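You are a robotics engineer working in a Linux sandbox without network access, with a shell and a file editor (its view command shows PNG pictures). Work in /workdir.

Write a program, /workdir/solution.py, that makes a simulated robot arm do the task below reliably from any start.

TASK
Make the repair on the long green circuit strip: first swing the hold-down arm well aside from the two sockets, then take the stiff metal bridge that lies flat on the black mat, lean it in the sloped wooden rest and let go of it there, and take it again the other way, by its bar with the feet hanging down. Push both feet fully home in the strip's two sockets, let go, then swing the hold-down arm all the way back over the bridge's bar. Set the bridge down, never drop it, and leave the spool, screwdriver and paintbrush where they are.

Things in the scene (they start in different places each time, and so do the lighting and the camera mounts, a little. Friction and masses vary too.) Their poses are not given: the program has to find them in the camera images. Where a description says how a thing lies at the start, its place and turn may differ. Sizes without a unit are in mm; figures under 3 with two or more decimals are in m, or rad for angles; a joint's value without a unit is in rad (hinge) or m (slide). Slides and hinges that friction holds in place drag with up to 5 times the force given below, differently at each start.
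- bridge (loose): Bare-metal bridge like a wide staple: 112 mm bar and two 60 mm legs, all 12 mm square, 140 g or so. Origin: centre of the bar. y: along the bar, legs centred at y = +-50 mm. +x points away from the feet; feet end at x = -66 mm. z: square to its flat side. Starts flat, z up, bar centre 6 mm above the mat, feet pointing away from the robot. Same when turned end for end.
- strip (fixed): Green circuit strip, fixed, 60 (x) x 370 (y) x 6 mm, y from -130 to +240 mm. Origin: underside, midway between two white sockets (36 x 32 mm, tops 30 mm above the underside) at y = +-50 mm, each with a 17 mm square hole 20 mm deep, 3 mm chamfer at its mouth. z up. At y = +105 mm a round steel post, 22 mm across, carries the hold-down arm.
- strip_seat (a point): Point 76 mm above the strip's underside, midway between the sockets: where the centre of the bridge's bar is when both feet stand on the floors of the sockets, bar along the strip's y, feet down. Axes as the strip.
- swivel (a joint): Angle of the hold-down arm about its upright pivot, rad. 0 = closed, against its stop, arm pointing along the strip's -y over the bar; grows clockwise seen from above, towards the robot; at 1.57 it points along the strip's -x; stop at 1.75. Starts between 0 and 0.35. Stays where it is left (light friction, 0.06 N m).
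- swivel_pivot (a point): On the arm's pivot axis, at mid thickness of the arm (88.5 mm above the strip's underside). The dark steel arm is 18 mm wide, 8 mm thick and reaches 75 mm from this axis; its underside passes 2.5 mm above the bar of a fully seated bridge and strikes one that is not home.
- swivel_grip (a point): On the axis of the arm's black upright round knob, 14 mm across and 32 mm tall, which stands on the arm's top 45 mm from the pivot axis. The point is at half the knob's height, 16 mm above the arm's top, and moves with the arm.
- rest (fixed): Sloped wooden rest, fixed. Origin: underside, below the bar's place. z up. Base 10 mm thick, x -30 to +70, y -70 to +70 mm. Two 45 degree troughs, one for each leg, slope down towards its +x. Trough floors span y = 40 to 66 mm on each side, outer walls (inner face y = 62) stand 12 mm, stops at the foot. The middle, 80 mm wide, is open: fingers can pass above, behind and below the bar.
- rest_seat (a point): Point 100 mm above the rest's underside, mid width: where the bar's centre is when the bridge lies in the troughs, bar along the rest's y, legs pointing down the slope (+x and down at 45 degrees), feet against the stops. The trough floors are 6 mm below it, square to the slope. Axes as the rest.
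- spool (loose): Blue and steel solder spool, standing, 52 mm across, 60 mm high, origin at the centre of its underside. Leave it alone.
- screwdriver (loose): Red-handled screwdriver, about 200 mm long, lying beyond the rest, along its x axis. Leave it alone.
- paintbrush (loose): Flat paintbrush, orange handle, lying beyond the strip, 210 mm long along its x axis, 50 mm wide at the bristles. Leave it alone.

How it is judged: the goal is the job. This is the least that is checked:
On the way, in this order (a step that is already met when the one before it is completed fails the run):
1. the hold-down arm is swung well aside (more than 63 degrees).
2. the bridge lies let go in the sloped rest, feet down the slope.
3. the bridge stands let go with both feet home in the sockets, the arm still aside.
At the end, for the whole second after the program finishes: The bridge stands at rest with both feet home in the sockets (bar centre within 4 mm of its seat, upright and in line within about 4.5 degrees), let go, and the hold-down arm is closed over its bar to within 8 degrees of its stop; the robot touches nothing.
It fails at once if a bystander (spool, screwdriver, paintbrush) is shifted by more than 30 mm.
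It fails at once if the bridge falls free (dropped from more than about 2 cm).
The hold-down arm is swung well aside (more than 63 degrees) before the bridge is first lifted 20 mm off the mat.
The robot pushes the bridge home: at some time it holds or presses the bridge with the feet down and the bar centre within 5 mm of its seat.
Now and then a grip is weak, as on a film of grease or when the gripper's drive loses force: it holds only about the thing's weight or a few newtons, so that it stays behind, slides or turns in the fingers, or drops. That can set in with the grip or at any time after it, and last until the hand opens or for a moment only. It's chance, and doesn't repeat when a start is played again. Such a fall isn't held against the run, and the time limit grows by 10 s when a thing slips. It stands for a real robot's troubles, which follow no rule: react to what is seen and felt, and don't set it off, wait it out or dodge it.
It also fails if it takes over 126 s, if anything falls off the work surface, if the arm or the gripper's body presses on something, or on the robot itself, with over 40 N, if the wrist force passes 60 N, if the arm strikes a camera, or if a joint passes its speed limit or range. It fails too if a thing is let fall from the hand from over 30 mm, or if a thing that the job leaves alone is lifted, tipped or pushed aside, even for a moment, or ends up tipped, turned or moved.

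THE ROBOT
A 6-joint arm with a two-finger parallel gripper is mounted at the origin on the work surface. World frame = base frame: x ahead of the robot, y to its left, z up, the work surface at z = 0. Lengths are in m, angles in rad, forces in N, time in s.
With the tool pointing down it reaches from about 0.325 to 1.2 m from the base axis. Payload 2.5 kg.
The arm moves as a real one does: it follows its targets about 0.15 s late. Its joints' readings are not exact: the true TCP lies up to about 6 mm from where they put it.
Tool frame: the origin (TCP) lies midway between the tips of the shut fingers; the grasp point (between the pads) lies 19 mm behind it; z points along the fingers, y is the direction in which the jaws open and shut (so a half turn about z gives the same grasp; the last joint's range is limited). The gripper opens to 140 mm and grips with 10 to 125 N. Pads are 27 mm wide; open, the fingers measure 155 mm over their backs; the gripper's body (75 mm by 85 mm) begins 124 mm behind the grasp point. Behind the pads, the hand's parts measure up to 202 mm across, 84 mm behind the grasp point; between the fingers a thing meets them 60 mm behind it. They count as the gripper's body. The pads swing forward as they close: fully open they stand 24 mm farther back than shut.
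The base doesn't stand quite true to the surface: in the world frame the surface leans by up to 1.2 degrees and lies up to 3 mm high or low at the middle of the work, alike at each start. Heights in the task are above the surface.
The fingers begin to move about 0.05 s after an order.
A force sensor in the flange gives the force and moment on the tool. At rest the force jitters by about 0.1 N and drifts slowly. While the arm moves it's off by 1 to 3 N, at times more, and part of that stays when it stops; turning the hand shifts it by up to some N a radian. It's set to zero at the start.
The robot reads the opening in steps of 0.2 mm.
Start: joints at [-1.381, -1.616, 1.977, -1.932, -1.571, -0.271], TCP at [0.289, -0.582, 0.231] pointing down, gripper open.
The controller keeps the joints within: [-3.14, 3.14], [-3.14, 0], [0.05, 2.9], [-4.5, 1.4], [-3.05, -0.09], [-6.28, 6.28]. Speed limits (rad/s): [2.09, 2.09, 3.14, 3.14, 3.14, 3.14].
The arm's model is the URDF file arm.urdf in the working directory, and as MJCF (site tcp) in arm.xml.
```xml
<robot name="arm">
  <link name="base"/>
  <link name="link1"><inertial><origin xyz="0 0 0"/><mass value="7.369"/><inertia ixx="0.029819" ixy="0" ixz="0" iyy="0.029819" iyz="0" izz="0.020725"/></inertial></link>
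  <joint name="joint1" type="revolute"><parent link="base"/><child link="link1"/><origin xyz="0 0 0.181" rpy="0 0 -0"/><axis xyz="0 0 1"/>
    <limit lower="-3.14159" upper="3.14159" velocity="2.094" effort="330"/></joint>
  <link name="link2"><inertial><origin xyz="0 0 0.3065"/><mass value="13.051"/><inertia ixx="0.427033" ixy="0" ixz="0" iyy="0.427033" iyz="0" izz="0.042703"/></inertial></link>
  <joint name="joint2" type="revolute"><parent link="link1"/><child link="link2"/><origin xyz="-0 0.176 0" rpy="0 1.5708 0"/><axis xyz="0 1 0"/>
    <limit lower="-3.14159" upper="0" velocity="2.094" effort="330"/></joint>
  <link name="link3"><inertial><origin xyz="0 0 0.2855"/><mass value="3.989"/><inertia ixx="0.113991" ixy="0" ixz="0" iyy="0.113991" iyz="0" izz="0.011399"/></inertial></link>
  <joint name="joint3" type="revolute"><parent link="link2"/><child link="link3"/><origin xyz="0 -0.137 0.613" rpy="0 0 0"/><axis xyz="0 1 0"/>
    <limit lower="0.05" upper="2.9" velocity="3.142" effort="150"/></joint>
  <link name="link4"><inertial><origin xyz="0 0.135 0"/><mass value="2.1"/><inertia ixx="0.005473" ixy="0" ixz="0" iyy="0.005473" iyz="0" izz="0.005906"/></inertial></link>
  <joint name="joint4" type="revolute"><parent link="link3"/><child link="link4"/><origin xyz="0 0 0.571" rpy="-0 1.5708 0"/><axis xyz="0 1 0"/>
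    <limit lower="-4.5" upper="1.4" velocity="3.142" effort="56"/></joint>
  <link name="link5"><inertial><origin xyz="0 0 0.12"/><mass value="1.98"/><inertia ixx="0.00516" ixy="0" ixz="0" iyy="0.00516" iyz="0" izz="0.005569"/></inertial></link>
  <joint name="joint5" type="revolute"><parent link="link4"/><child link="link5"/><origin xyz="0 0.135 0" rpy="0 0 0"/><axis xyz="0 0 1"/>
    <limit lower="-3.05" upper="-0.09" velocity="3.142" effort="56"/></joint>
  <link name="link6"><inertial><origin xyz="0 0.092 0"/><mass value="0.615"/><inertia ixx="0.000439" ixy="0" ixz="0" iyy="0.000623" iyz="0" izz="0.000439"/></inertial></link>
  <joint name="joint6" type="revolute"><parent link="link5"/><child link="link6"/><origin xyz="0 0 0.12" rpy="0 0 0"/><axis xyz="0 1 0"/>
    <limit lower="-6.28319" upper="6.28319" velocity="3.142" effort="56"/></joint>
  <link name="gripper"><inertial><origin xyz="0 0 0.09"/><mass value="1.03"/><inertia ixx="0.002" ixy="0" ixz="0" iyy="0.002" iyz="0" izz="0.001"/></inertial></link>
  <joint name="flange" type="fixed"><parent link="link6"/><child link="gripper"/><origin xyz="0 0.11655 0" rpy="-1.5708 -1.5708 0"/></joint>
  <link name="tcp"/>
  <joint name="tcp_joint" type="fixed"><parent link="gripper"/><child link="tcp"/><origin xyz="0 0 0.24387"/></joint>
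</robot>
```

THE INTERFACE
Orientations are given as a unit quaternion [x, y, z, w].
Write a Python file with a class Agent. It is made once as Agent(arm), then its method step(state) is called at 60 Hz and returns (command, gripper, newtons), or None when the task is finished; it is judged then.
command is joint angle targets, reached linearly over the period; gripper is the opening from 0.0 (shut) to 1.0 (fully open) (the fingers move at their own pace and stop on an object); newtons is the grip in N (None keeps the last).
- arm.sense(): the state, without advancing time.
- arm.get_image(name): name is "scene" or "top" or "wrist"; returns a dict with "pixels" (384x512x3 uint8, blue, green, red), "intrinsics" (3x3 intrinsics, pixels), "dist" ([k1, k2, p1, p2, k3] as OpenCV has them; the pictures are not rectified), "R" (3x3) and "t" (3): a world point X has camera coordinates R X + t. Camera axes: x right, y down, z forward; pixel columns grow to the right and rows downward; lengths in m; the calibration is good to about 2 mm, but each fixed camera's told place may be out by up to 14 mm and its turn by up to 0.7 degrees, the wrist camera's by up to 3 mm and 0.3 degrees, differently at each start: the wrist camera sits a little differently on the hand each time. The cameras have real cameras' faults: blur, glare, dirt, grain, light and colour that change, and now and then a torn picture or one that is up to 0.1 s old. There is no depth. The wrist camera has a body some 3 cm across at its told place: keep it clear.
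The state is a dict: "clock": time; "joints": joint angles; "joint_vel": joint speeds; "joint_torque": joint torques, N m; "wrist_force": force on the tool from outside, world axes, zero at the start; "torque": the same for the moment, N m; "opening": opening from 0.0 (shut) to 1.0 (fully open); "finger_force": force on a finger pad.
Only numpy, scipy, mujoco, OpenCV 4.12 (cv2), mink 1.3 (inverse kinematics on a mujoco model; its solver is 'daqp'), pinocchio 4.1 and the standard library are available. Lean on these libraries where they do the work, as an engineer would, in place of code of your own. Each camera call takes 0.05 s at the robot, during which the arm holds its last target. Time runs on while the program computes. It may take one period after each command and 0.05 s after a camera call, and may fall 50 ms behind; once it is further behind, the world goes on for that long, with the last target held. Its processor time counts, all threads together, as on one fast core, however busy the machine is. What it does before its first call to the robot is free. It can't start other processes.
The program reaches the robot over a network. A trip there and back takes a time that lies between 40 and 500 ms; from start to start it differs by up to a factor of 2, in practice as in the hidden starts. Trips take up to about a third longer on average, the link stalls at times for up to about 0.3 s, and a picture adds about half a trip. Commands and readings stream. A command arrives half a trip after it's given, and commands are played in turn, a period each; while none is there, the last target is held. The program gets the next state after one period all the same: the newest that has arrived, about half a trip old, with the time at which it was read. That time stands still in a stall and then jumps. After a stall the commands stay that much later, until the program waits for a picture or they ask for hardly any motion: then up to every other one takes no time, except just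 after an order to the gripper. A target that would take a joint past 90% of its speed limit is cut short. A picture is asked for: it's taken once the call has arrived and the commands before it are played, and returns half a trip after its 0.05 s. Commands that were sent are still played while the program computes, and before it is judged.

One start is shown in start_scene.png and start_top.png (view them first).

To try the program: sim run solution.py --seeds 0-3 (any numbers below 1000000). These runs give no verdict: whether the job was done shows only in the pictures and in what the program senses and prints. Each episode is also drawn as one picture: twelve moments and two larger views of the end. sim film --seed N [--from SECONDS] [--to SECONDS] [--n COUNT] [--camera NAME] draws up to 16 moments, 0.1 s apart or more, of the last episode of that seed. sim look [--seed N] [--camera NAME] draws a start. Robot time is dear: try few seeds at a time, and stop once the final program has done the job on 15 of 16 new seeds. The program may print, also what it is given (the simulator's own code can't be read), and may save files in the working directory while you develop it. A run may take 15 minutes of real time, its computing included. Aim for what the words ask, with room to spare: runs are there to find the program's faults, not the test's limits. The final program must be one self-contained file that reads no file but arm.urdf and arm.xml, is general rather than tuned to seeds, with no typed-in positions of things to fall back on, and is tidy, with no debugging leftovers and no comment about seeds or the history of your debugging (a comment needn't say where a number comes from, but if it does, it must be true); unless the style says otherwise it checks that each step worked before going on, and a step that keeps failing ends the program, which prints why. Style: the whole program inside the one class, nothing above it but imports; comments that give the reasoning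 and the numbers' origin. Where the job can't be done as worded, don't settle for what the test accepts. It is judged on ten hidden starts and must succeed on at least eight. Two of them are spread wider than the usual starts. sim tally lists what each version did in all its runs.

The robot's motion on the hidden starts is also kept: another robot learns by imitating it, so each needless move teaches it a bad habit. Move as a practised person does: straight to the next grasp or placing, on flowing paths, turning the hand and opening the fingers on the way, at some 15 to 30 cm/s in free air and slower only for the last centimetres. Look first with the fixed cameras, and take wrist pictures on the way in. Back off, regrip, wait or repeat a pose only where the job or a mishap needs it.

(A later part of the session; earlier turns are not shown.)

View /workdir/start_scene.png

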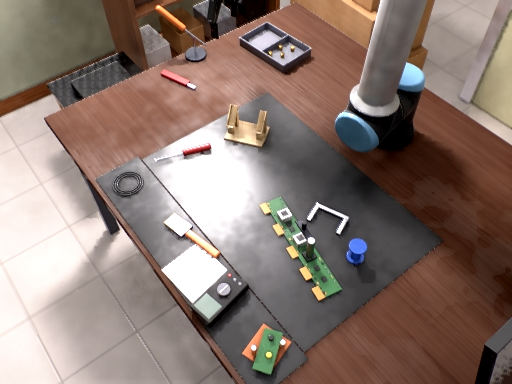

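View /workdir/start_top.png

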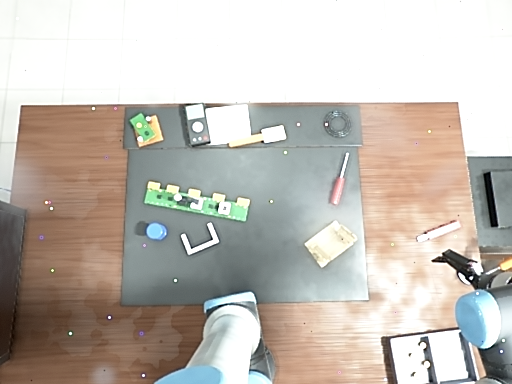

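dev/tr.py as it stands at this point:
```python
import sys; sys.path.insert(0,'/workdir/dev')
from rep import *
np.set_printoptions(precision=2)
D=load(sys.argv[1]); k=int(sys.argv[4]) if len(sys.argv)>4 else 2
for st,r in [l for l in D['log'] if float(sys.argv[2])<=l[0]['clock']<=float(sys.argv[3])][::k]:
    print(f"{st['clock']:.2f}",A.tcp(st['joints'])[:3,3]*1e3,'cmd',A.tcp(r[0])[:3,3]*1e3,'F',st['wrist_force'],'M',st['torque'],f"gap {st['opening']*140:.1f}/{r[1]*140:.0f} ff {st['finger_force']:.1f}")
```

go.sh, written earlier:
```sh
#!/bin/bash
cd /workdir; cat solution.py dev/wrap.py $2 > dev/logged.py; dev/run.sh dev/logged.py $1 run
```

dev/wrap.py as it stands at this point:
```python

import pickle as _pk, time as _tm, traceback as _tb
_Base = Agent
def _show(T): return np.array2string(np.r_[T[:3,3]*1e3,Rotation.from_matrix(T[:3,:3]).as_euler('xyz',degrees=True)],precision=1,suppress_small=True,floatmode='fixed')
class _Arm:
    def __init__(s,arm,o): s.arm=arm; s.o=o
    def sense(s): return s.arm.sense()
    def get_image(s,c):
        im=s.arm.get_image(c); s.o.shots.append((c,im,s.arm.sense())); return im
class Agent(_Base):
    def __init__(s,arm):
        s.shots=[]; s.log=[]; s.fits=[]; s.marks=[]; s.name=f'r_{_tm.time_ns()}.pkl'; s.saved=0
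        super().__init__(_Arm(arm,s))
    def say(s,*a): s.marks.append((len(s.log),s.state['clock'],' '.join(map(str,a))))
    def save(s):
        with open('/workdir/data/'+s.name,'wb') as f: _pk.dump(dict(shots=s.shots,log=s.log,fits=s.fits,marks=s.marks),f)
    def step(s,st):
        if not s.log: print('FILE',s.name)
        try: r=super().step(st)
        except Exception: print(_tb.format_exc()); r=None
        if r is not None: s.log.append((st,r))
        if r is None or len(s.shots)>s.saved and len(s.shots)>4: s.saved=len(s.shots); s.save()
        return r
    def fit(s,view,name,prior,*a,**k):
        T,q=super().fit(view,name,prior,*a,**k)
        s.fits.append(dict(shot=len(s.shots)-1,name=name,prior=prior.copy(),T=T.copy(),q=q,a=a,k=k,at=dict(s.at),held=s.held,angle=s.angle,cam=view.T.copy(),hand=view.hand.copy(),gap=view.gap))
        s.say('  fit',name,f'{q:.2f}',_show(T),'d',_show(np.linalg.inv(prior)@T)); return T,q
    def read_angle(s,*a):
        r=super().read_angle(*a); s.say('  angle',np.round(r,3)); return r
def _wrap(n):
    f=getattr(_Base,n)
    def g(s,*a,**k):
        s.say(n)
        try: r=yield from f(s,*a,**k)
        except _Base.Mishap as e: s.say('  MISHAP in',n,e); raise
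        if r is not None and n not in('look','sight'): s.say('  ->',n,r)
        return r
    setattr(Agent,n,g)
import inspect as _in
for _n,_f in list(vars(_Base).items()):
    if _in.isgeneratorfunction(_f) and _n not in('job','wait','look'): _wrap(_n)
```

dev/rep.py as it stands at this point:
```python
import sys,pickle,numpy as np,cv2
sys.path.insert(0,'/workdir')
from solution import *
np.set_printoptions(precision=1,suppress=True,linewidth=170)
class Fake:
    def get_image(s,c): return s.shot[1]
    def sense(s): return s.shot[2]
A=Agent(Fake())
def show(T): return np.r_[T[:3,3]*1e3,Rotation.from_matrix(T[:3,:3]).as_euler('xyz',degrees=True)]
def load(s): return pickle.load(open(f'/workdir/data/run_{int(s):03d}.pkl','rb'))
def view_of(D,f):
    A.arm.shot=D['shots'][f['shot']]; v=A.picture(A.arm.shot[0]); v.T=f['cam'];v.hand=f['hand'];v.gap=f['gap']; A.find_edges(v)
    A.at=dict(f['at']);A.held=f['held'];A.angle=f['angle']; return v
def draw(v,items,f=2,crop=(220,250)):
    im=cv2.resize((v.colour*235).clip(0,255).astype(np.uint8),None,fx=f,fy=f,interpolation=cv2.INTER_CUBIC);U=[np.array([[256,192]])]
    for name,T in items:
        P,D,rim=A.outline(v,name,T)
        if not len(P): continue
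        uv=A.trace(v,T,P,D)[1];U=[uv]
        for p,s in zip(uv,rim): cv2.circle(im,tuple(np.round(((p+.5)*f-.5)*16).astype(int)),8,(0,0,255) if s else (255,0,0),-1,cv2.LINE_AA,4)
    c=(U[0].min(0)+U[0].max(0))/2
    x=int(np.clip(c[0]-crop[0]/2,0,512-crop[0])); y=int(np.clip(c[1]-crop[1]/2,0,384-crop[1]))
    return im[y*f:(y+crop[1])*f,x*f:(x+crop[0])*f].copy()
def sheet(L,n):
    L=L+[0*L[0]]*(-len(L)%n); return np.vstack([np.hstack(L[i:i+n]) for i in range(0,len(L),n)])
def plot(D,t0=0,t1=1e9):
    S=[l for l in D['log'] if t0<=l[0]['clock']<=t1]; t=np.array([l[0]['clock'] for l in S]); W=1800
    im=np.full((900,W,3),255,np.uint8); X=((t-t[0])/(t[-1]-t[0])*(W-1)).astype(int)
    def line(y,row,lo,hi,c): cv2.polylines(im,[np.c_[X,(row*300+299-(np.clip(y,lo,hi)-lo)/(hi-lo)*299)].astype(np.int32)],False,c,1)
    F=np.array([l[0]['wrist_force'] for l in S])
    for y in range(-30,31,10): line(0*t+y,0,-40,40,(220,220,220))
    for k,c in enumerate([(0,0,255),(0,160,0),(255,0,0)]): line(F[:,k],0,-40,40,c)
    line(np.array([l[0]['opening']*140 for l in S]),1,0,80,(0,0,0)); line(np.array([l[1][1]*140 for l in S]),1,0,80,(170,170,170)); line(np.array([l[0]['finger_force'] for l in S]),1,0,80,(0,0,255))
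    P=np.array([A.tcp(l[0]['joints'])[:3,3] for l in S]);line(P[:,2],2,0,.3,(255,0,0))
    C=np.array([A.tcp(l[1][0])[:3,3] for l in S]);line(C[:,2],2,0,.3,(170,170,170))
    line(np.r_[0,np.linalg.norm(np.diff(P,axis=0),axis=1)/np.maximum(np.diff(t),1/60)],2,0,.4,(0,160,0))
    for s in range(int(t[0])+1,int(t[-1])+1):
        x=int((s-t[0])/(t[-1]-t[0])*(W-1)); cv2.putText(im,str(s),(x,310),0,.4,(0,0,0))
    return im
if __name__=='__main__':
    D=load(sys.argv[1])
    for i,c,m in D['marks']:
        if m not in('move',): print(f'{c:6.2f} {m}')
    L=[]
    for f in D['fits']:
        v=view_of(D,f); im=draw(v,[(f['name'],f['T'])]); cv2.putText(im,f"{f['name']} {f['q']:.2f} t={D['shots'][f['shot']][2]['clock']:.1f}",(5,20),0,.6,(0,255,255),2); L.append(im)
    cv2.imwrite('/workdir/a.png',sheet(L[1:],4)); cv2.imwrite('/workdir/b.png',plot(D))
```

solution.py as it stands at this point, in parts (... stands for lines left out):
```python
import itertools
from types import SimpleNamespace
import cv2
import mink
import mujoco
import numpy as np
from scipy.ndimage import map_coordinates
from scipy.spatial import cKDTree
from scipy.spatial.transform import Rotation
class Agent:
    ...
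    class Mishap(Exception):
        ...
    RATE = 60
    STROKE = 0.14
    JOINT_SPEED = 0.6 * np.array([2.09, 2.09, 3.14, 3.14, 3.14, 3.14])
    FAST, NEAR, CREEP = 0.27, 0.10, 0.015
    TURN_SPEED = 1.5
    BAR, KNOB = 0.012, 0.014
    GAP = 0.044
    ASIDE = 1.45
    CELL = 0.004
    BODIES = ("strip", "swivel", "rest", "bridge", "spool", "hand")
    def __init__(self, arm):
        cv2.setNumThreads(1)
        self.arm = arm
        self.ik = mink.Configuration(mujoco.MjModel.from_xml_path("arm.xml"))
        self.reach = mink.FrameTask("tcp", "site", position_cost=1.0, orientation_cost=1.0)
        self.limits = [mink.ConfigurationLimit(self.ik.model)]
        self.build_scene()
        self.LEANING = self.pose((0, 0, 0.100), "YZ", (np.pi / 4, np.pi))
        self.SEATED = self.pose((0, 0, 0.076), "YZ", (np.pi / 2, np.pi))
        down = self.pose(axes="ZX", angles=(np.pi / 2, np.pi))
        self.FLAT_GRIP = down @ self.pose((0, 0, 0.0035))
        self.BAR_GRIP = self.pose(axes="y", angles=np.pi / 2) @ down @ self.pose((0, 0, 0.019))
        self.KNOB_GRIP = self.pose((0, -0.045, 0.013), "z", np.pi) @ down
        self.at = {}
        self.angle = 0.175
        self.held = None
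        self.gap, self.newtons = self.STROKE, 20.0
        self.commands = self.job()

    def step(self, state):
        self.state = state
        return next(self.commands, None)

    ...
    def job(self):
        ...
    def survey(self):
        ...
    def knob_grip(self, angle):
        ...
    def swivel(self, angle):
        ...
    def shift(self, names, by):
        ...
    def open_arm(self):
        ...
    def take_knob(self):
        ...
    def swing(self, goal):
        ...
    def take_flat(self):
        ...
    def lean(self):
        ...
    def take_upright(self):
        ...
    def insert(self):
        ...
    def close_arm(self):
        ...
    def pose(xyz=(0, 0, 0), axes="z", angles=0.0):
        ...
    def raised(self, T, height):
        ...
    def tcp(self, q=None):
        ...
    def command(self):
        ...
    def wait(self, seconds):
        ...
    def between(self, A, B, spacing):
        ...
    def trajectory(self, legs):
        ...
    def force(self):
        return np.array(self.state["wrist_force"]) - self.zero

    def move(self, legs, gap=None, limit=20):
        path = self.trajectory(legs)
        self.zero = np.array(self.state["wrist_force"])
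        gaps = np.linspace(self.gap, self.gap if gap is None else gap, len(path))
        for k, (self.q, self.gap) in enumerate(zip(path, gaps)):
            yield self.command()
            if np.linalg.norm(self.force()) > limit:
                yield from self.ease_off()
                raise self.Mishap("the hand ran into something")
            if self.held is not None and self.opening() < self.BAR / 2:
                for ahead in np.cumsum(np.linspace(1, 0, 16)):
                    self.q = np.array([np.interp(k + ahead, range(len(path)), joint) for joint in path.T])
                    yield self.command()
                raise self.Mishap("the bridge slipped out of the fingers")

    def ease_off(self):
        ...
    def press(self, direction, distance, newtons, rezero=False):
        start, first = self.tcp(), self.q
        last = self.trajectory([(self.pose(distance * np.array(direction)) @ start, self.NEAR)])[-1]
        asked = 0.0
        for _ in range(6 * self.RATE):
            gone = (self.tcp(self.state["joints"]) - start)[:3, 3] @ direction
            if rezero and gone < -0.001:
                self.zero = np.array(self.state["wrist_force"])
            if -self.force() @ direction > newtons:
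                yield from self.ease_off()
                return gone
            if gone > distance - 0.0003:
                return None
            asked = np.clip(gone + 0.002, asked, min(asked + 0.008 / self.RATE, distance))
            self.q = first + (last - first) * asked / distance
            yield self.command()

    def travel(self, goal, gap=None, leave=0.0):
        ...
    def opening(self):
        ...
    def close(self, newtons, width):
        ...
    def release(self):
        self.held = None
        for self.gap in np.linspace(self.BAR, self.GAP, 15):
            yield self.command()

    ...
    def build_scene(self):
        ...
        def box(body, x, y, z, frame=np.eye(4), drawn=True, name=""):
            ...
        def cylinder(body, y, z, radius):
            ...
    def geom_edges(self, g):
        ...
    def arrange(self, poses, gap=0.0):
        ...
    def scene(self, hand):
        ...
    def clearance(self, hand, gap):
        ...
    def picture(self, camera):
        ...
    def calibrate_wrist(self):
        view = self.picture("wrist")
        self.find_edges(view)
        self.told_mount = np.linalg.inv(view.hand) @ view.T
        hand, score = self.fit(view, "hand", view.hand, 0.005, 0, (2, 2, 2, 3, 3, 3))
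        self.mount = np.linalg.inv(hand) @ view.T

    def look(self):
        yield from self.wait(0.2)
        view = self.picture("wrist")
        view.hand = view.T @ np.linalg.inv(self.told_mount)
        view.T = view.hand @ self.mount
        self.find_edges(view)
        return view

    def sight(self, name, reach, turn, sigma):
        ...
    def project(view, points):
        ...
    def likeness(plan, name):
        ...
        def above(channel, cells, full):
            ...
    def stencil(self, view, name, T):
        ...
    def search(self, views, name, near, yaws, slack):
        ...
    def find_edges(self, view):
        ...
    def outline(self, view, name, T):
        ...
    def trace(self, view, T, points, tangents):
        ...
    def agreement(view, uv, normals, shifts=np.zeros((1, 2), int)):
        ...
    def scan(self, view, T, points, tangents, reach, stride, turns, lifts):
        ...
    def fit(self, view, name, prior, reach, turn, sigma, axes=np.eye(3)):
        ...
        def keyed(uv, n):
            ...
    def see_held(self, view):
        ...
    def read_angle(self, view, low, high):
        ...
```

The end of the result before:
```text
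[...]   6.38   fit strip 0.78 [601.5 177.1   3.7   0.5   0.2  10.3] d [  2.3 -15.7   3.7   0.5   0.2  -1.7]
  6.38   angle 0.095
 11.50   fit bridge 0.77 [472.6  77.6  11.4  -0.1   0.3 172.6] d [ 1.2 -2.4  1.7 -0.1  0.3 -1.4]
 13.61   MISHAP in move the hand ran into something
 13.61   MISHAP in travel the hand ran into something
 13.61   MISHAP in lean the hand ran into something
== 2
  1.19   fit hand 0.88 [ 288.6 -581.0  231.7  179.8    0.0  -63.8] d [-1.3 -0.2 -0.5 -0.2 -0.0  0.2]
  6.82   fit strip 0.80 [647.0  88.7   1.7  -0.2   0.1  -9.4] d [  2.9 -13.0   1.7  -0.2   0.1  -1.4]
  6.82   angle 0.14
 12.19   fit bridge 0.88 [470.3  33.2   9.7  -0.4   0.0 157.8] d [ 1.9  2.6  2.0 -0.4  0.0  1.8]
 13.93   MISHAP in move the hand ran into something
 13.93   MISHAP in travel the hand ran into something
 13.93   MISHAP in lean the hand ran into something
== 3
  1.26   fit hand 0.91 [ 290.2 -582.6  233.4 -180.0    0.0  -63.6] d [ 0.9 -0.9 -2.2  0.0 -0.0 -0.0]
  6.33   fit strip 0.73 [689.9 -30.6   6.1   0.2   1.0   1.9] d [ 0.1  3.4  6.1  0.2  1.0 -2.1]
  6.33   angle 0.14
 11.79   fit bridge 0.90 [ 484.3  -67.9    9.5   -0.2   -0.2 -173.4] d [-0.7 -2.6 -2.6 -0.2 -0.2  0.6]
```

```bash
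cd /workdir; python dev/tr.py 0 11.6 12.9 3; python dev/tr.py 1 12.5 13.8 3
```

View /workdir/b0.png

View /workdir/a3.png

View /workdir/pics/film_34_3.png

```text
11.60 [453.63  47.54  29.33] cmd [453.34  47.75   7.05] F [ 6.52 -6.3   0.13] M [-0.25 -0.25  0.01] gap 45.7/38 ff 0.0
11.66 [453.48  47.64  24.36] cmd [453.34  47.75   6.78] F [ 7.15 -6.62  0.43] M [-0.24 -0.24  0.01] gap 44.1/37 ff 0.0
11.70 [453.44  47.68  21.13] cmd [453.34  47.75   6.75] F [ 6.92 -6.53  0.02] M [-0.23 -0.25  0.01] gap 43.2/36 ff 0.0
11.76 [453.4   47.7   16.97] cmd [453.34  47.75   6.75] F [ 6.95 -6.48  0.38] M [-0.25 -0.25  0.01] gap 41.6/28 ff 0.0
11.80 [453.36  47.72  14.33] cmd [453.34  47.75   6.75] F [ 7.31 -6.    0.11] M [-0.23 -0.26  0.01] gap 40.7/21 ff 0.0
11.85 [453.3   47.74  11.68] cmd [453.34  47.75   6.75] F [ 6.79 -6.6  -0.02] M [-0.25 -0.26  0.02] gap 39.5/14 ff 0.0
11.89 [453.26  47.76   9.98] cmd [453.34  47.75   6.75] F [ 7.75 -6.73 -0.51] M [-0.23 -0.27  0.01] gap 38.4/6 ff 0.0
11.96 [453.24  47.76   8.27] cmd [453.34  47.75   6.75] F [ 7.63 -6.2  -0.3 ] M [-0.23 -0.26  0.02] gap 36.8/0 ff 0.0
12.01 [453.24  47.77   7.54] cmd [453.34  47.75   6.75] F [ 7.14 -6.66 -0.51] M [-0.24 -0.25  0.01] gap 33.2/0 ff 0.0
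12.06 [453.26  47.76   7.15] cmd [453.34  47.75   6.75] F [ 7.27 -6.06 -0.09] M [-0.24 -0.25  0.01] gap 25.8/0 ff 0.0
12.09 [453.27  47.76   7.  ] cmd [453.34  47.75   6.75] F [ 7.44 -6.11  0.26] M [-0.23 -0.25  0.01] gap 20.8/0 ff 0.0
12.12 [453.3   47.76   6.91] cmd [453.34  47.75   6.75] F [ 7.24 -6.41  0.2 ] M [-0.24 -0.26  0.02] gap 15.8/0 ff 0.0
12.19 [453.55  47.68   6.98] cmd [453.34  47.75   6.77] F [ 6.15 -5.97  3.69] M [-0.15  0.04  0.02] gap 10.4/0 ff 25.0
12.26 [453.58  47.68   6.97] cmd [453.35  47.75   7.14] F [ 5.56 -5.8   5.88] M [-0.12  0.3   0.02] gap 10.4/0 ff 25.2
12.31 [453.57  47.67   6.97] cmd [453.37  47.74   8.54] F [ 4.9 -5.8  6.3] M [-0.09  0.4   0.02] gap 10.4/0 ff 25.2
12.36 [453.59  47.67   6.97] cmd [453.42  47.73  11.63] F [ 5.48 -6.    5.49] M [-0.11  0.33  0.02] gap 10.4/0 ff 25.2
12.41 [453.59  47.67   6.97] cmd [453.48  47.68  16.6 ] F [ 5.   -5.76  5.83] M [-0.1   0.35  0.02] gap 10.4/0 ff 25.2
12.44 [453.59  47.67   6.97] cmd [453.53  47.16  22.93] F [ 5.09 -5.47  6.04] M [-0.1   0.36  0.01] gap 10.4/0 ff 25.2
12.47 [453.58  47.67   6.96] cmd [453.6   45.22  29.55] F [ 5.16 -5.72  6.08] M [-0.11  0.32  0.02] gap 10.4/0 ff 25.2
12.56 [453.42  47.73   7.05] cmd [453.75  40.93  35.6 ] F [ 6.88 -5.94 -1.57] M [-0.24 -0.27  0.02] gap 10.4/0 ff 24.5
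12.60 [453.22  47.77   7.43] cmd [454.02  41.74  27.09] F [ 7.35 -5.93 -2.08] M [-0.22 -0.21  0.01] gap 10.4/0 ff 24.5
12.65 [453.08  47.82   8.76] cmd [453.62  46.21  12.08] F [ 7.14 -5.98 -2.48] M [-0.22 -0.21  0.02] gap 10.4/0 ff 24.5
12.70 [453.02  47.81  11.41] cmd [453.3   47.76   7.21] F [ 6.98 -6.32 -2.99] M [-0.2  -0.21  0.01] gap 10.4/0 ff 24.5
12.75 [453.03  47.61  15.43] cmd [453.3   47.76   7.21] F [ 6.04 -5.83 -2.21] M [-0.15 -0.19  0.01] gap 10.4/0 ff 24.5
12.80 [453.08  46.82  20.51] cmd [453.3   47.76   7.21] F [ 6.24 -4.61 -2.37] M [-0.06 -0.17  0.01] gap 10.4/0 ff 24.5
12.86 [453.41  44.56  26.6 ] cmd [453.3   47.76   7.21] F [ 6.51 -6.97  0.88] M [-0.36 -0.2   0.02] gap 10.4/0 ff 24.5
12.50 [472.74  77.49  26.15] cmd [472.64  77.62   7.86] F [-3.67 -0.83  0.78] M [-0.    0.03 -0.04] gap 44.3/37 ff 0.0
12.56 [472.7   77.55  21.63] cmd [472.64  77.62   7.85] F [-2.94 -1.15  0.4 ] M [-0.02  0.04 -0.04] gap 42.9/33 ff 0.0
12.62 [472.67  77.59  16.99] cmd [472.64  77.62   7.85] F [-3.22 -0.94  0.15] M [-0.01  0.02 -0.04] gap 41.1/26 ff 0.0
12.68 [472.61  77.61  14.04] cmd [472.64  77.62   7.85] F [-3.1  -0.79  0.73] M [-0.01  0.03 -0.04] gap 40.0/18 ff 0.0
12.72 [472.55  77.62  12.05] cmd [472.64  77.62   7.85] F [-3.77 -1.48  0.41] M [-0.    0.03 -0.05] gap 39.1/11 ff 0.0
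12.78 [472.54  77.62  10.15] cmd [472.64  77.62   7.85] F [-3.48 -1.11  0.06] M [-0.    0.02 -0.05] gap 37.7/4 ff 0.0
12.82 [472.53  77.63   9.1 ] cmd [472.64  77.62   7.85] F [-3.4  -0.87  0.16] M [-0.01  0.03 -0.04] gap 36.6/0 ff 0.0
12.85 [472.53  77.63   8.75] cmd [472.64  77.62   7.85] F [-2.94 -0.78  0.29] M [-0.    0.03 -0.04] gap 35.3/0 ff 0.0
12.93 [472.56  77.62   8.18] cmd [472.64  77.62   7.85] F [-3.06 -1.28  0.31] M [-0.    0.02 -0.04] gap 24.9/0 ff 0.0
12.96 [472.57  77.62   8.05] cmd [472.64  77.62   7.85] F [-3.05 -1.08  0.35] M [-0.01  0.02 -0.04] gap 19.9/0 ff 0.0
13.03 [472.69  77.6    7.99] cmd [472.64  77.62   7.86] F [-7.73 -0.35 16.47] M [ 0.23  1.44 -0.04] gap 10.4/0 ff 25.3
13.07 [472.88  77.57   8.09] cmd [472.64  77.61   8.04] F [-3.89 -1.13  4.97] M [ 0.03  0.33 -0.05] gap 10.4/0 ff 24.8
13.13 [472.88  77.57   8.07] cmd [472.65  77.61   9.02] F [-4.79 -1.06  6.58] M [ 0.11  0.62 -0.05] gap 10.4/0 ff 24.9
13.17 [472.88  77.57   8.08] cmd [472.69  77.6   11.49] F [-4.95 -0.47  6.61] M [ 0.12  0.66 -0.04] gap 10.4/0 ff 24.9
13.21 [472.88  77.57   8.07] cmd [472.75  77.58  15.86] F [-5.07 -0.86  6.89] M [ 0.12  0.69 -0.04] gap 10.4/0 ff 24.9
13.25 [472.88  77.57   8.08] cmd [472.82  77.25  21.83] F [-4.98 -0.83  6.71] M [ 0.12  0.7  -0.04] gap 10.4/0 ff 24.9
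13.32 [472.89  77.57   8.08] cmd [472.98  75.57  28.44] F [-4.98 -0.74  6.62] M [ 0.11  0.68 -0.04] gap 10.4/0 ff 24.9
13.38 [472.85  77.58   8.12] cmd [473.35  71.29  34.64] F [-2.39 -0.89  0.7 ] M [-0.02 -0.19 -0.04] gap 10.4/0 ff 24.4
13.42 [472.62  77.62   8.25] cmd [473.98  63.74  39.94] F [-3.43 -1.19 -2.1 ] M [-0.01  0.09 -0.04] gap 10.4/0 ff 24.3
13.47 [472.4   77.66   9.03] cmd [474.78  53.27  44.45] F [-3.17 -1.25 -2.26] M [-0.    0.09 -0.04] gap 10.4/0 ff 24.3
13.53 [472.29  77.65  11.45] cmd [475.35  50.53  40.79] F [-3.18 -1.09 -3.74] M [ 0.01  0.07 -0.03] gap 10.4/0 ff 24.3
13.57 [472.28  77.47  15.02] cmd [474.13  66.72  22.66] F [-3.9  -1.03 -3.06] M [ 0.06  0.1  -0.04] gap 10.4/0 ff 24.3
13.61 [472.31  77.13  18.09] cmd [472.29  77.65  11.45] F [-3.54 -0.72 -3.02] M [ 0.12  0.12 -0.05] gap 10.4/0 ff 24.3
13.68 [472.62  74.43  26.16] cmd [472.29  77.65  11.45] F [-3.66  0.2  -2.6 ] M [ 0.26  0.15 -0.05] gap 10.4/0 ff 24.3
13.72 [472.97  71.01  30.74] cmd [472.29  77.65  11.45] F [-4.14  0.75 -2.55] M [ 0.3   0.15 -0.06] gap 10.4/0 ff 24.3
13.78 [473.71  63.48  36.68] cmd [472.29  77.65  11.45] F [-4.08 -2.29 -0.58] M [-0.16  0.15 -0.04] gap 10.4/0 ff 24.3
```

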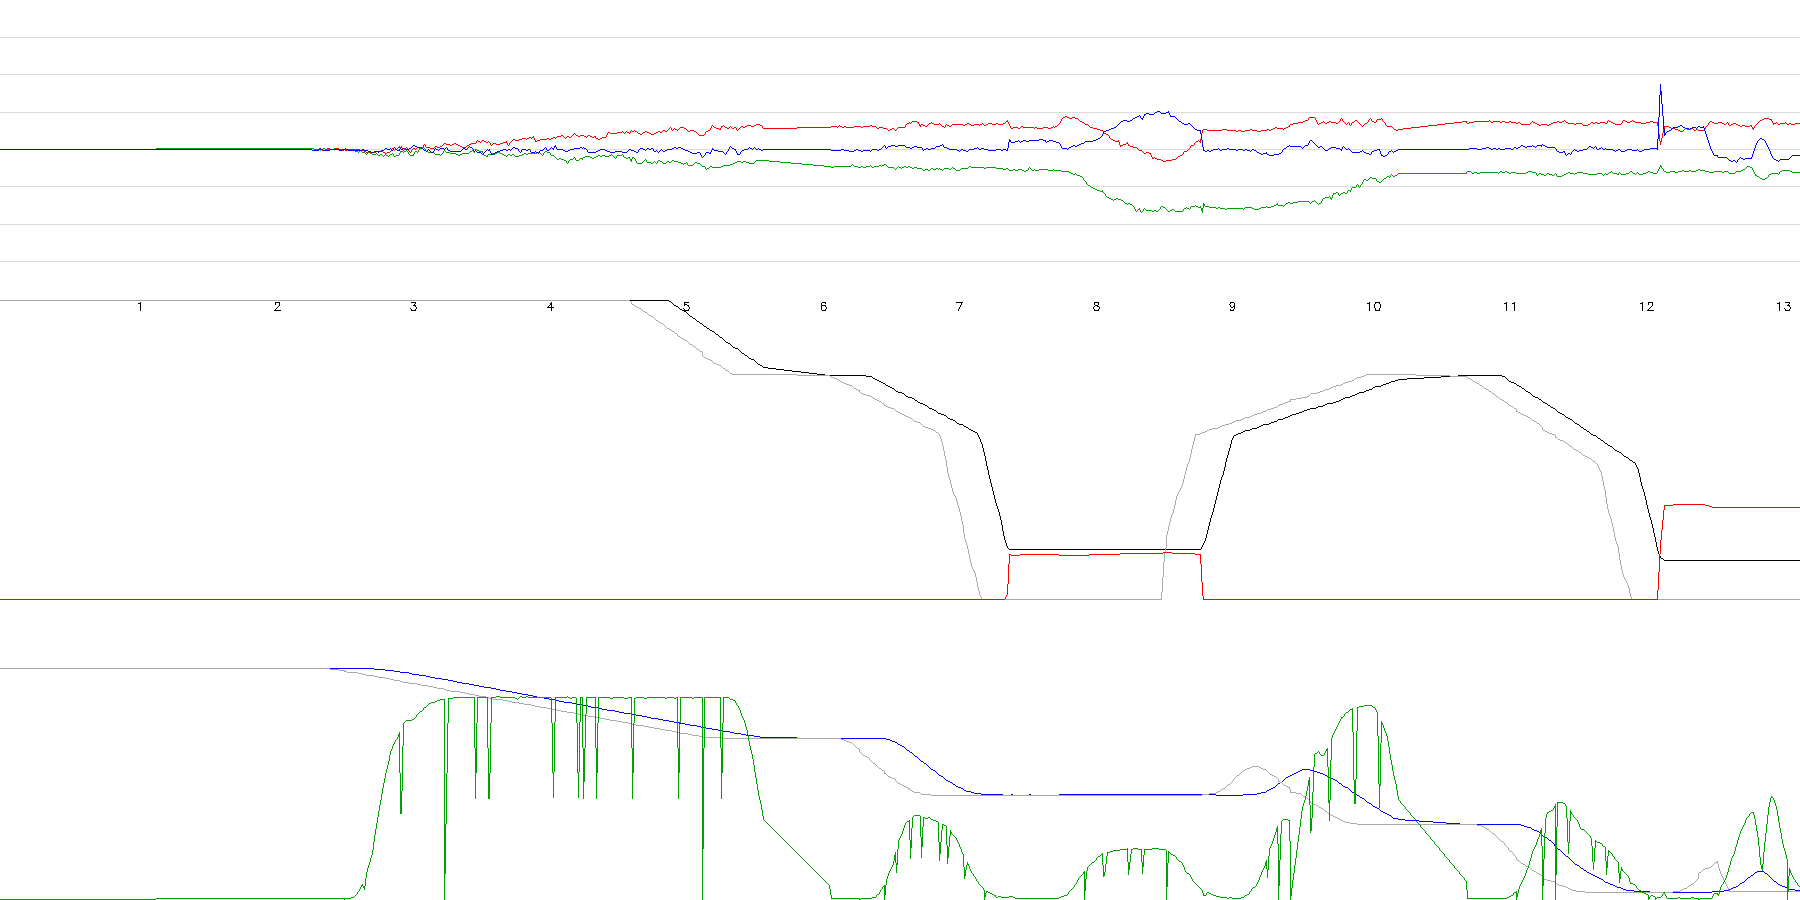

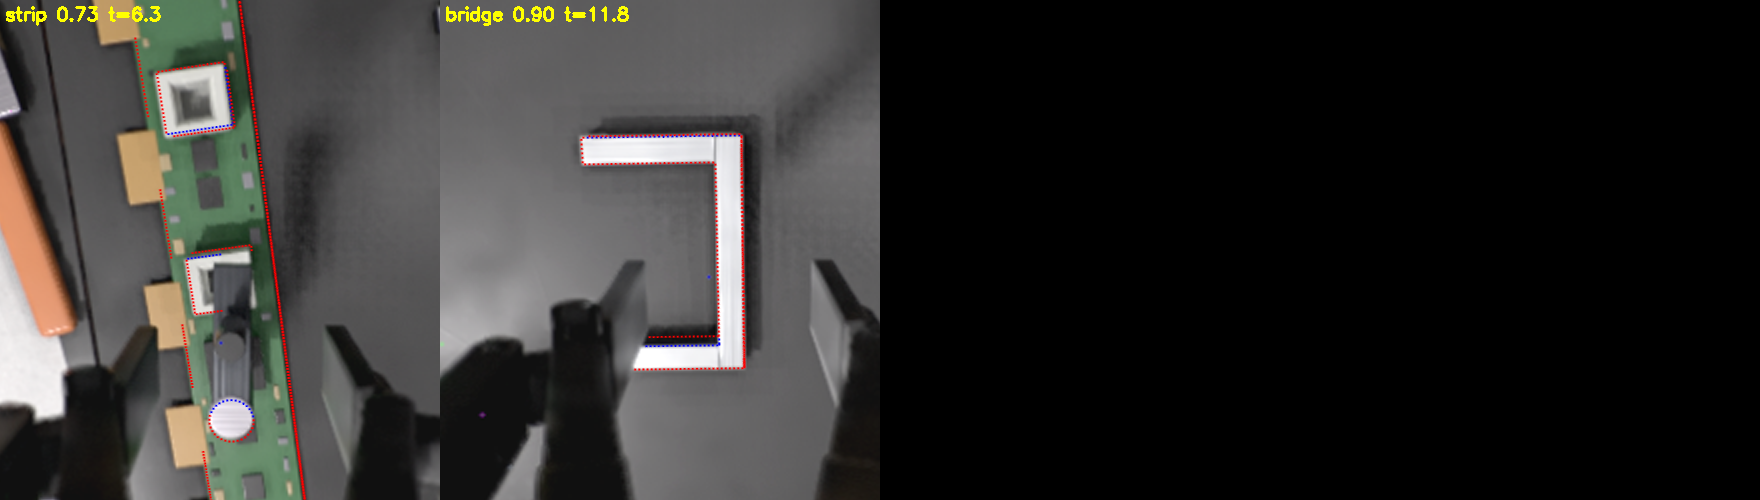

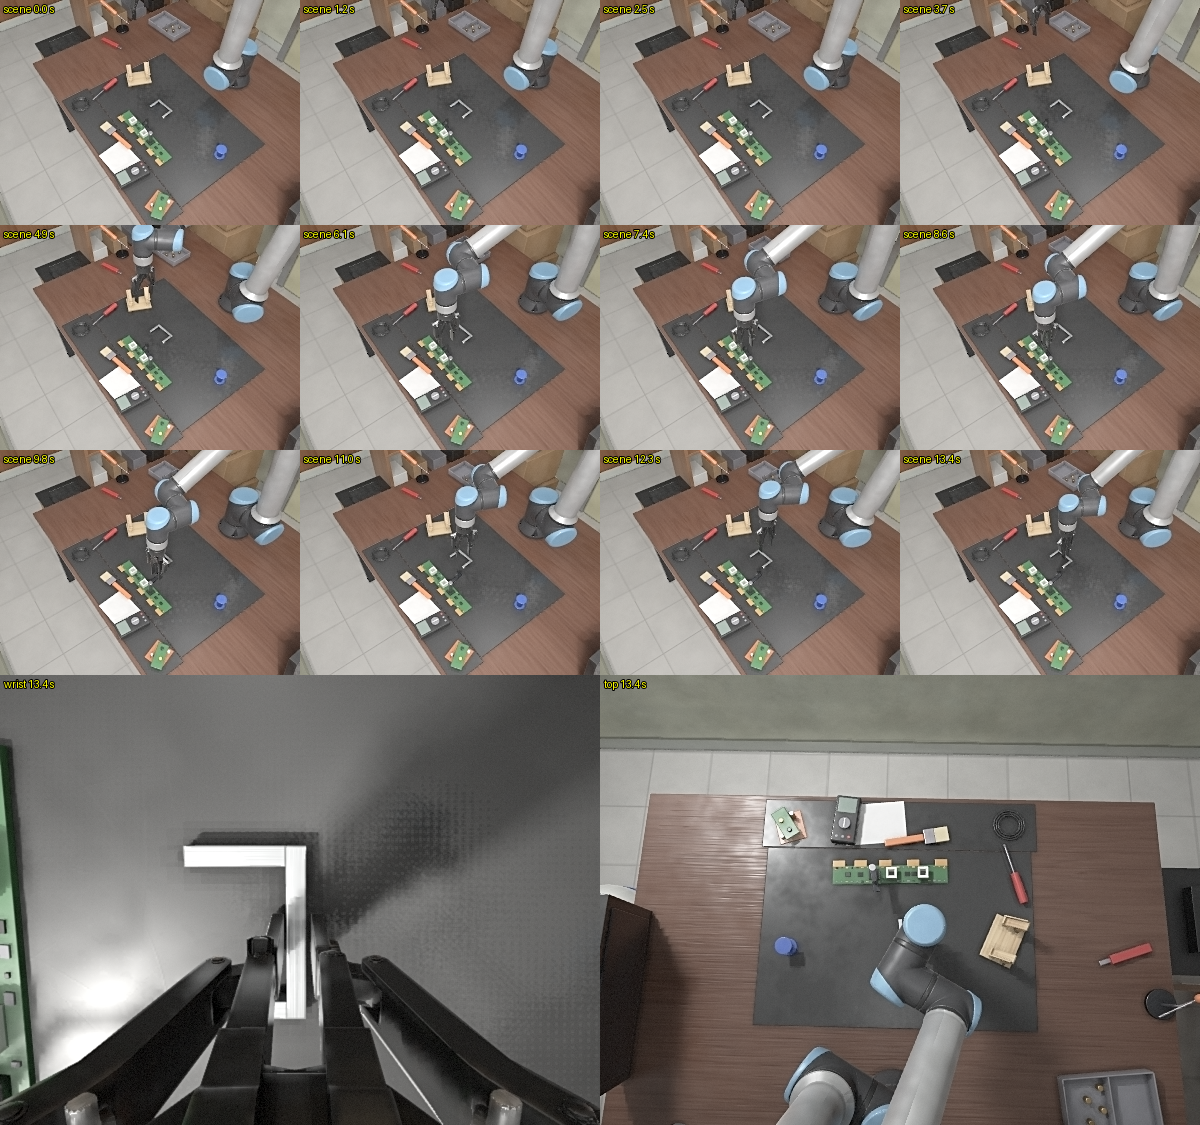

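```bash
cd /workdir; python - <<'E'
w=open('dev/wrap.py').read()
a=w.index("    def save(s):"); b=w.index("    def fit(s")
w=w[:a]+'''    def save(s):
        if not s.saved: s.f=open('/workdir/data/'+s.name,'wb',buffering=0); s.saved={k:0 for k in('shots','log','fits','marks')}
        new={k:getattr(s,k)[n:] for k,n in s.saved.items()}; s.f.write(_pk.dumps(new))
        for k in s.saved: s.saved[k]=len(getattr(s,k))
    def step(s,st):
        if not s.log: print('FILE',s.name)
        try: r=super().step(st)
        except Exception: print(_tb.format_exc()); r=None
        if r is not None: s.log.append((st,r))
        s.save()
        return r
'''+w[b:]
open('dev/wrap.py','w').write(w)
r=open('dev/rep.py').read()
r=r.replace("def load(s): return pickle.load(open(f'/workdir/data/run_{int(s):03d}.pkl','rb'))","""def load(s):
    f=open(f'/workdir/data/run_{int(s):03d}.pkl','rb'); D=dict(shots=[],log=[],fits=[],marks=[])
    while True:
        try: n=pickle.load(f)
        except Exception: return D
        for k in D: D[k]+=n[k]""")
open('dev/rep.py','w').write(r)
s=open('solution.py').read()
s=s.replace('''        self.state = state
        return next''','''        self.state = state
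        self.felt = self.felt[-30:] + [state["wrist_force"]]
        return next''')
s=s.replace("        self.held = None\n        self.gap, self.newtons","        self.held = None\n        self.felt = []\n        self.gap, self.newtons")
s=s.replace("return np.array(self.state[\"wrist_force\"]) - self.zero","return np.median(self.felt[-3:], axis=0)")
s=s.replace('''        self.zero = np.array(self.state["wrist_force"])
        gaps''','''        gaps''')
s=s.replace("if np.linalg.norm(self.force()) > limit:","if np.linalg.norm(self.force() - np.median(self.felt, axis=0)) > limit:")
s=s.replace('''            if rezero and gone < -0.001:
                self.zero = np.array(self.state["wrist_force"])
            if -self.force() @ direction > newtons:''','''            if rezero and gone < -0.001:
                self.zero = self.force()
            if (self.zero - self.force()) @ direction > newtons:''')
s=s.replace('''        self.find_edges(view)
        return view
''','''        self.zero = np.array(self.state["wrist_force"])
        self.find_edges(view)
        return view
''')
open('solution.py','w').write(s)
E
dev/go.sh 3;  python dev/rep.py 3 | grep -E "fit|angle|->|MISH"; python dev/tr.py 3 12.9 13.8 1
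```

```text
seed 3: stopped at 13.44 s: the force at the wrist passed 60 N (13.44 s, 1.46 s of it while the program computed)
  peaks (forces smoothed over 0.04 s; joint_speed as a share of its limit): {'wrist_N': 60.98, 'joint_speed': 0.59}
  printed:
    FILE r_1799214048949831432.pkl
seed 3 drawn, picture: /workdir/pics/film_35_3.png
1 run
  1.26   fit hand 0.91 [ 290.2 -582.6  233.4 -180.0    0.0  -63.6] d [ 0.9 -0.9 -2.2  0.0 -0.0 -0.0]
  6.33   fit strip 0.72 [689.9 -30.7   6.0   0.3   0.7   1.9] d [ 0.1  3.3  6.0  0.3  0.7 -2.1]
  6.33   angle 0.125
 11.81   fit bridge 0.90 [ 484.3  -67.9    9.5   -0.2   -0.2 -173.4] d [-0.7 -2.8 -2.6 -0.2 -0.2  0.6]
12.90 [484.29 -68.1   27.35] cmd [484.25 -67.88   5.95] F [ 0.91 -0.28 -0.7 ] M [ 0.   -0.02  0.01] gap 45.0/33 ff 0.0
12.91 [484.29 -68.08  26.63] cmd [484.25 -67.88   5.95] F [ 1.1  -0.4  -0.59] M [-0.01 -0.01  0.01] gap 44.7/31 ff 0.0
12.93 [484.28 -68.04  25.21] cmd [484.25 -67.88   5.95] F [ 0.79 -0.64 -0.86] M [-0.   -0.02  0.01] gap 44.5/28 ff 0.0
12.94 [484.27 -68.02  23.85] cmd [484.25 -67.88   5.95] F [ 1.23 -0.31 -0.17] M [-0.01 -0.01  0.  ] gap 44.1/26 ff 0.0
12.96 [484.28 -67.99  22.53] cmd [484.25 -67.88   5.95] F [ 0.85 -0.58 -0.14] M [-0.01 -0.03  0.  ] gap 43.6/23 ff 0.0
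12.98 [484.28 -67.97  20.61] cmd [484.25 -67.88   5.95] F [ 0.72 -0.46 -0.23] M [-0.01 -0.02 -0.  ] gap 42.9/21 ff 0.0
12.99 [484.27 -67.96  19.97] cmd [484.25 -67.88   5.95] F [ 0.31 -0.29 -0.19] M [-0.01 -0.01  0.01] gap 42.9/18 ff 0.0
12.99 [484.27 -67.96  19.97] cmd [484.25 -67.88   5.95] F [ 0.31 -0.29 -0.19] M [-0.01 -0.01  0.01] gap 42.9/16 ff 0.0
12.99 [484.27 -67.96  19.97] cmd [484.25 -67.88   5.95] F [ 0.31 -0.29 -0.19] M [-0.01 -0.01  0.01] gap 42.9/14 ff 0.0
13.04 [484.28 -67.93  16.42] cmd [484.25 -67.88   5.95] F [ 0.45 -0.7   0.03] M [-0.   -0.01  0.  ] gap 41.6/11 ff 0.0
13.06 [484.26 -67.92  15.31] cmd [484.25 -67.88   5.95] F [ 0.28 -0.79 -0.25] M [-0.01 -0.02 -0.  ] gap 41.4/9 ff 0.0
13.07 [484.26 -67.91  14.26] cmd [484.25 -67.88   5.95] F [ 0.14 -1.25 -0.29] M [-0.01 -0.02 -0.  ] gap 40.9/6 ff 0.0
13.09 [484.24 -67.91  13.26] cmd [484.25 -67.88   5.95] F [ 0.22 -0.46 -0.18] M [-0.01 -0.02  0.  ] gap 40.5/4 ff 0.0
13.11 [484.22 -67.89  12.32] cmd [484.25 -67.88   5.95] F [ 0.17 -1.04 -0.41] M [-0.01 -0.02  0.  ] gap 40.0/1 ff 0.0
13.13 [484.21 -67.88  11.05] cmd [484.25 -67.88   5.95] F [ 0.32 -0.91 -0.06] M [-0.02 -0.02  0.01] gap 39.5/0 ff 0.0
13.15 [484.18 -67.86  10.29] cmd [484.25 -67.88   5.95] F [ 0.69 -0.77 -0.71] M [-0.   -0.02  0.  ] gap 39.1/0 ff 0.0
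13.17 [484.17 -67.86   9.62] cmd [484.25 -67.88   5.95] F [ 0.14 -0.55 -0.29] M [-0.01 -0.02  0.  ] gap 38.6/0 ff 0.0
13.18 [484.18 -67.86   9.08] cmd [484.25 -67.88   5.95] F [ 0.31 -0.67 -0.4 ] M [-0.01 -0.02  0.01] gap 38.2/0 ff 0.0
13.20 [484.17 -67.85   8.55] cmd [484.25 -67.88   5.95] F [ 0.29 -0.57 -0.32] M [-0.01 -0.03  0.01] gap 38.0/0 ff 0.0
13.22 [484.16 -67.84   8.08] cmd [484.25 -67.88   5.95] F [ 0.19 -0.97 -0.24] M [-0.01 -0.02  0.  ] gap 37.5/0 ff 0.0
13.23 [484.14 -67.83   7.68] cmd [484.25 -67.88   5.95] F [ 0.16 -1.06 -0.52] M [-0.01 -0.02  0.  ] gap 37.1/0 ff 0.0
13.25 [484.14 -67.84   7.36] cmd [484.25 -67.88   5.95] F [ 0.3  -0.93 -0.37] M [-0.01 -0.02 -0.  ] gap 36.6/0 ff 0.0
13.26 [484.14 -67.84   7.21] cmd [484.25 -67.88   5.95] F [-0.16 -1.09 -0.82] M [-0.01 -0.01 -0.  ] gap 36.6/0 ff 0.0
13.28 [484.14 -67.83   6.97] cmd [484.25 -67.88   5.95] F [-0.23 -1.38 -0.3 ] M [-0.02 -0.02  0.  ] gap 36.2/0 ff 0.0
13.29 [484.14 -67.83   6.76] cmd [484.25 -67.88   5.95] F [ 0.05 -0.87 -0.38] M [-0.01 -0.02  0.  ] gap 34.4/0 ff 0.0
```

```bash
cd /workdir; cat > dev/touch.py <<'E'
_Logged=Agent
class Agent(_Logged):
    def job(s):
        s.q=np.array(s.state['joints'])
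        yield from s.survey()
        for h in (0.16,0.07,0.035):
            yield from s.travel(s.raised(s.at['bridge']@s.FLAT_GRIP,h),0.06)
            yield from s.sight('bridge',0.035,0.12,(20,20,5,10,10,100))
            if h==0.07: ref=s.at['bridge']
        g=ref@s.FLAT_GRIP
        for gap in (0.036,0.018):
            yield from s.move([(s.raised(g,0.005),0.06)],gap)
            yield from s.wait(0.3)
            r=yield from s.press((0,0,-1),0.012,2.5)
            s.say('TOUCH gap',gap,'z',round((g[2,3]+0.005-r)*1e3,2),'est mat',round(ref[2,3]*1e3-6,2))
        yield from s.move([(s.raised(g,0.01),0.06)])
E
dev/go.sh 0-7 dev/touch.py | grep -E "seed.*:|peaks|rror"; for s in 0 1 2 3 4 5 6 7; do echo == $s; python dev/rep.py $s | grep -E "fit|TOUCH|MISH"; done
```

```text
seed 0: stopped at 10.90 s: the force at the wrist passed 60 N (10.9 s, 1.55 s of it while the program computed)
  peaks (forces smoothed over 0.04 s; joint_speed as a share of its limit): {'wrist_N': 61.15, 'joint_speed': 0.35}
seed 1: stopped at 11.47 s: the force at the wrist passed 60 N (11.47 s, 1.62 s of it while the program computed)
  peaks (forces smoothed over 0.04 s; joint_speed as a share of its limit): {'wrist_N': 60.57, 'joint_speed': 0.31}
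seed 2: stopped at 11.82 s: the force at the wrist passed 60 N (11.82 s, 1.51 s of it while the program computed)
  peaks (forces smoothed over 0.04 s; joint_speed as a share of its limit): {'wrist_N': 60.53, 'joint_speed': 0.31}
seed 3: stopped at 11.67 s: the force at the wrist passed 60 N (11.67 s, 1.49 s of it while the program computed)
  peaks (forces smoothed over 0.04 s; joint_speed as a share of its limit): {'wrist_N': 60.12, 'joint_speed': 0.27}
seed 4: stopped at 11.68 s: the force at the wrist passed 60 N (11.68 s, 1.54 s of it while the program computed)
  peaks (forces smoothed over 0.04 s; joint_speed as a share of its limit): {'wrist_N': 61.5, 'joint_speed': 0.33}
seed 5: stopped at 12.42 s: the force at the wrist passed 60 N (12.42 s, 1.5 s of it while the program computed)
  peaks (forces smoothed over 0.04 s; joint_speed as a share of its limit): {'wrist_N': 60.15, 'joint_speed': 0.36}
seed 6: stopped at 11.82 s: the force at the wrist passed 60 N (11.82 s, 1.57 s of it while the program computed)
  peaks (forces smoothed over 0.04 s; joint_speed as a share of its limit): {'wrist_N': 61.64, 'joint_speed': 0.32}
seed 7: stopped at 11.49 s: the force at the wrist passed 60 N (11.49 s, 1.45 s of it while the program computed)
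  peaks (forces smoothed over 0.04 s; joint_speed as a share of its limit): {'wrist_N': 61.21, 'joint_speed': 0.32}
seed 0 drawn, picture: /workdir/pics/film_43_0.png
seed 1 drawn, picture: /workdir/pics/film_43_1.png
seed 2 drawn, picture: /workdir/pics/film_43_2.png
seed 3 drawn, picture: /workdir/pics/film_43_3.png
seed 4 drawn, picture: /workdir/pics/film_43_4.png
seed 5 drawn, picture: /workdir/pics/film_43_5.png
seed 6 drawn, picture: /workdir/pics/film_43_6.png
seed 7 drawn, picture: /workdir/pics/film_43_7.png
== 0
  0.91   fit hand 0.84 [ 289.0 -581.1  232.2 -179.9    0.0  -63.4] d [-1.0 -0.5 -1.0  0.1 -0.0 -0.2]
  5.58   fit bridge 0.77 [453.2  47.8  10.5  -0.2  -0.3 145.2] d [-8.8 -3.7  4.5 -0.2 -0.3  1.2]
  6.89   fit bridge 0.84 [453.4  47.9   9.9  -0.8  -0.7 145.3] d [-0.1 -0.2 -0.6 -0.6 -0.4  0.1]
  7.98   fit bridge 0.88 [453.6  48.3   8.4  -2.0  -1.3 145.3] d [ 0.0 -0.4 -1.5 -1.2 -0.6 -0.0]
 10.74 TOUCH gap 0.036 z 5.69 est mat 3.91
== 1
  0.88   fit hand 0.55 [ 291.6 -580.2  231.4 -179.9   -0.0  -63.5] d [-0.6 -3.2 -0.2  0.1  0.0 -0.1]
  5.80   fit bridge 0.78 [472.1  78.2  11.1  -0.2  -0.1 172.7] d [-5.3 11.3  5.1 -0.2 -0.1 -1.3]
  7.13   fit bridge 0.78 [472.5  77.7  11.7  -0.1  -0.5 172.7] d [-0.5  0.5  0.6  0.2 -0.4  0.0]
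  8.23   fit bridge 0.77 [473.0  77.6  10.6  -0.3  -0.0 172.6] d [-0.5 -0.0 -1.1 -0.2  0.5 -0.1]
== 2
  1.19   fit hand 0.88 [ 288.6 -581.0  231.7  179.8    0.0  -63.8] d [-1.3 -0.2 -0.5 -0.2 -0.0  0.2]
  5.97   fit bridge 0.79 [470.0  33.3  10.4   0.0   0.3 157.7] d [-4.2 14.3  4.4  0.0  0.3  1.7]
  7.43   fit bridge 0.89 [470.3  33.2   9.5  -0.3   0.2 157.8] d [-0.3 -0.1 -0.8 -0.3 -0.1  0.1]
  8.64   fit bridge 0.90 [470.5  33.3   9.0  -0.6   0.1 157.8] d [-0.1 -0.2 -0.6 -0.3 -0.2 -0.0]
 11.64 TOUCH gap 0.036 z 5.57 est mat 3.54
== 3
  1.26   fit hand 0.91 [ 290.2 -582.6  233.4 -180.0    0.0  -63.6] d [ 0.9 -0.9 -2.2  0.0 -0.0 -0.0]
  5.62   fit bridge 0.81 [ 484.1  -67.5    9.1   -0.2   -0.1 -173.3] d [-0.7 -6.4  3.1 -0.2 -0.1  0.7]
  7.12   fit bridge 0.90 [ 484.3  -67.9    9.5   -0.3   -0.3 -173.3] d [-0.2  0.4  0.5 -0.1 -0.2 -0.0]
  8.41   fit bridge 0.90 [ 484.2  -68.1    9.7   -0.4   -0.6 -173.3] d [ 0.1  0.3  0.1 -0.1 -0.2  0.0]
 11.43 TOUCH gap 0.036 z 5.59 est mat 3.53
== 4
  1.05   fit hand 0.80 [ 290.9 -583.0  229.0 -179.9   -0.0  -63.4] d [ 1.5 -1.3  2.2  0.1  0.0 -0.2]
  6.08   fit bridge 0.87 [458.7 101.4  10.4   0.1   0.1 176.7] d [-16.2  -5.1   4.4   0.1   0.1   2.7]
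  7.43   fit bridge 0.88 [458.9 101.0  10.5  -0.1  -0.3 176.7] d [-0.2  0.4  0.1 -0.1 -0.3  0.0]
  8.56   fit bridge 0.94 [459.1 101.0  10.1  -0.2  -0.7 176.7] d [-0.2  0.0 -0.4 -0.1 -0.4 -0.0]
 11.53 TOUCH gap 0.036 z 5.25 est mat 4.49
== 5
  1.37   fit hand 0.76 [ 290.7 -584.6  230.6  179.9    0.1  -63.7] d [ 2.9 -0.4  0.6 -0.1 -0.1  0.1]
  6.54   fit bridge 0.80 [413.6 173.1  10.1   0.1   0.0 161.7] d [-3.7 -6.6  4.1  0.1  0.0 -0.3]
  7.91   fit bridge 0.86 [413.9 173.1  10.6   0.4   0.1 161.6] d [-0.3 -0.1  0.5  0.4  0.0 -0.1]
  9.13   fit bridge 0.86 [413.9 172.9  11.1   0.7   0.1 161.7] d [-0.0  0.2  0.5  0.3  0.0  0.1]
 12.26 TOUCH gap 0.036 z 5.65 est mat 4.58
== 6
  0.95   fit hand 0.73 [ 289.8 -582.5  233.2 -179.9    0.1  -63.5] d [ 0.6 -0.5 -2.0  0.1 -0.1 -0.1]
  5.94   fit bridge 0.79 [ 459.6   97.0   11.6   -0.5   -0.3 -157.1] d [-3.4 -3.9  5.6 -0.5 -0.3 -1.1]
  7.22   fit bridge 0.87 [ 460.0   96.8   11.5   -1.0   -0.7 -157.0] d [-0.4  0.4 -0.1 -0.5 -0.5  0.1]
  8.39   fit bridge 0.79 [ 460.2   96.6   11.7   -0.7   -1.1 -157.0] d [-0.1  0.2  0.2  0.3 -0.4  0.0]
 11.66 TOUCH gap 0.036 z 5.26 est mat 5.45
== 7
  1.16   fit hand 0.91 [ 290.6 -581.8  231.4 -179.9    0.1  -63.3] d [ 0.3 -1.6 -0.2  0.1 -0.1 -0.3]
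  5.63   fit bridge 0.81 [538.5 -43.6   9.9  -0.0   0.1 147.6] d [-11.6  -4.8   3.9  -0.0   0.1  -2.4]
  7.01   fit bridge 0.90 [538.9 -44.1   9.9   0.2   0.1 147.4] d [-0.7  0.2 -0.1  0.2 -0.1 -0.1]
  8.20   fit bridge 0.91 [539.0 -44.3  10.3   0.4  -0.2 147.5] d [-0.2  0.1  0.5  0.1 -0.2  0.1]
 11.28 TOUCH gap 0.036 z 4.86 est mat 3.87
```

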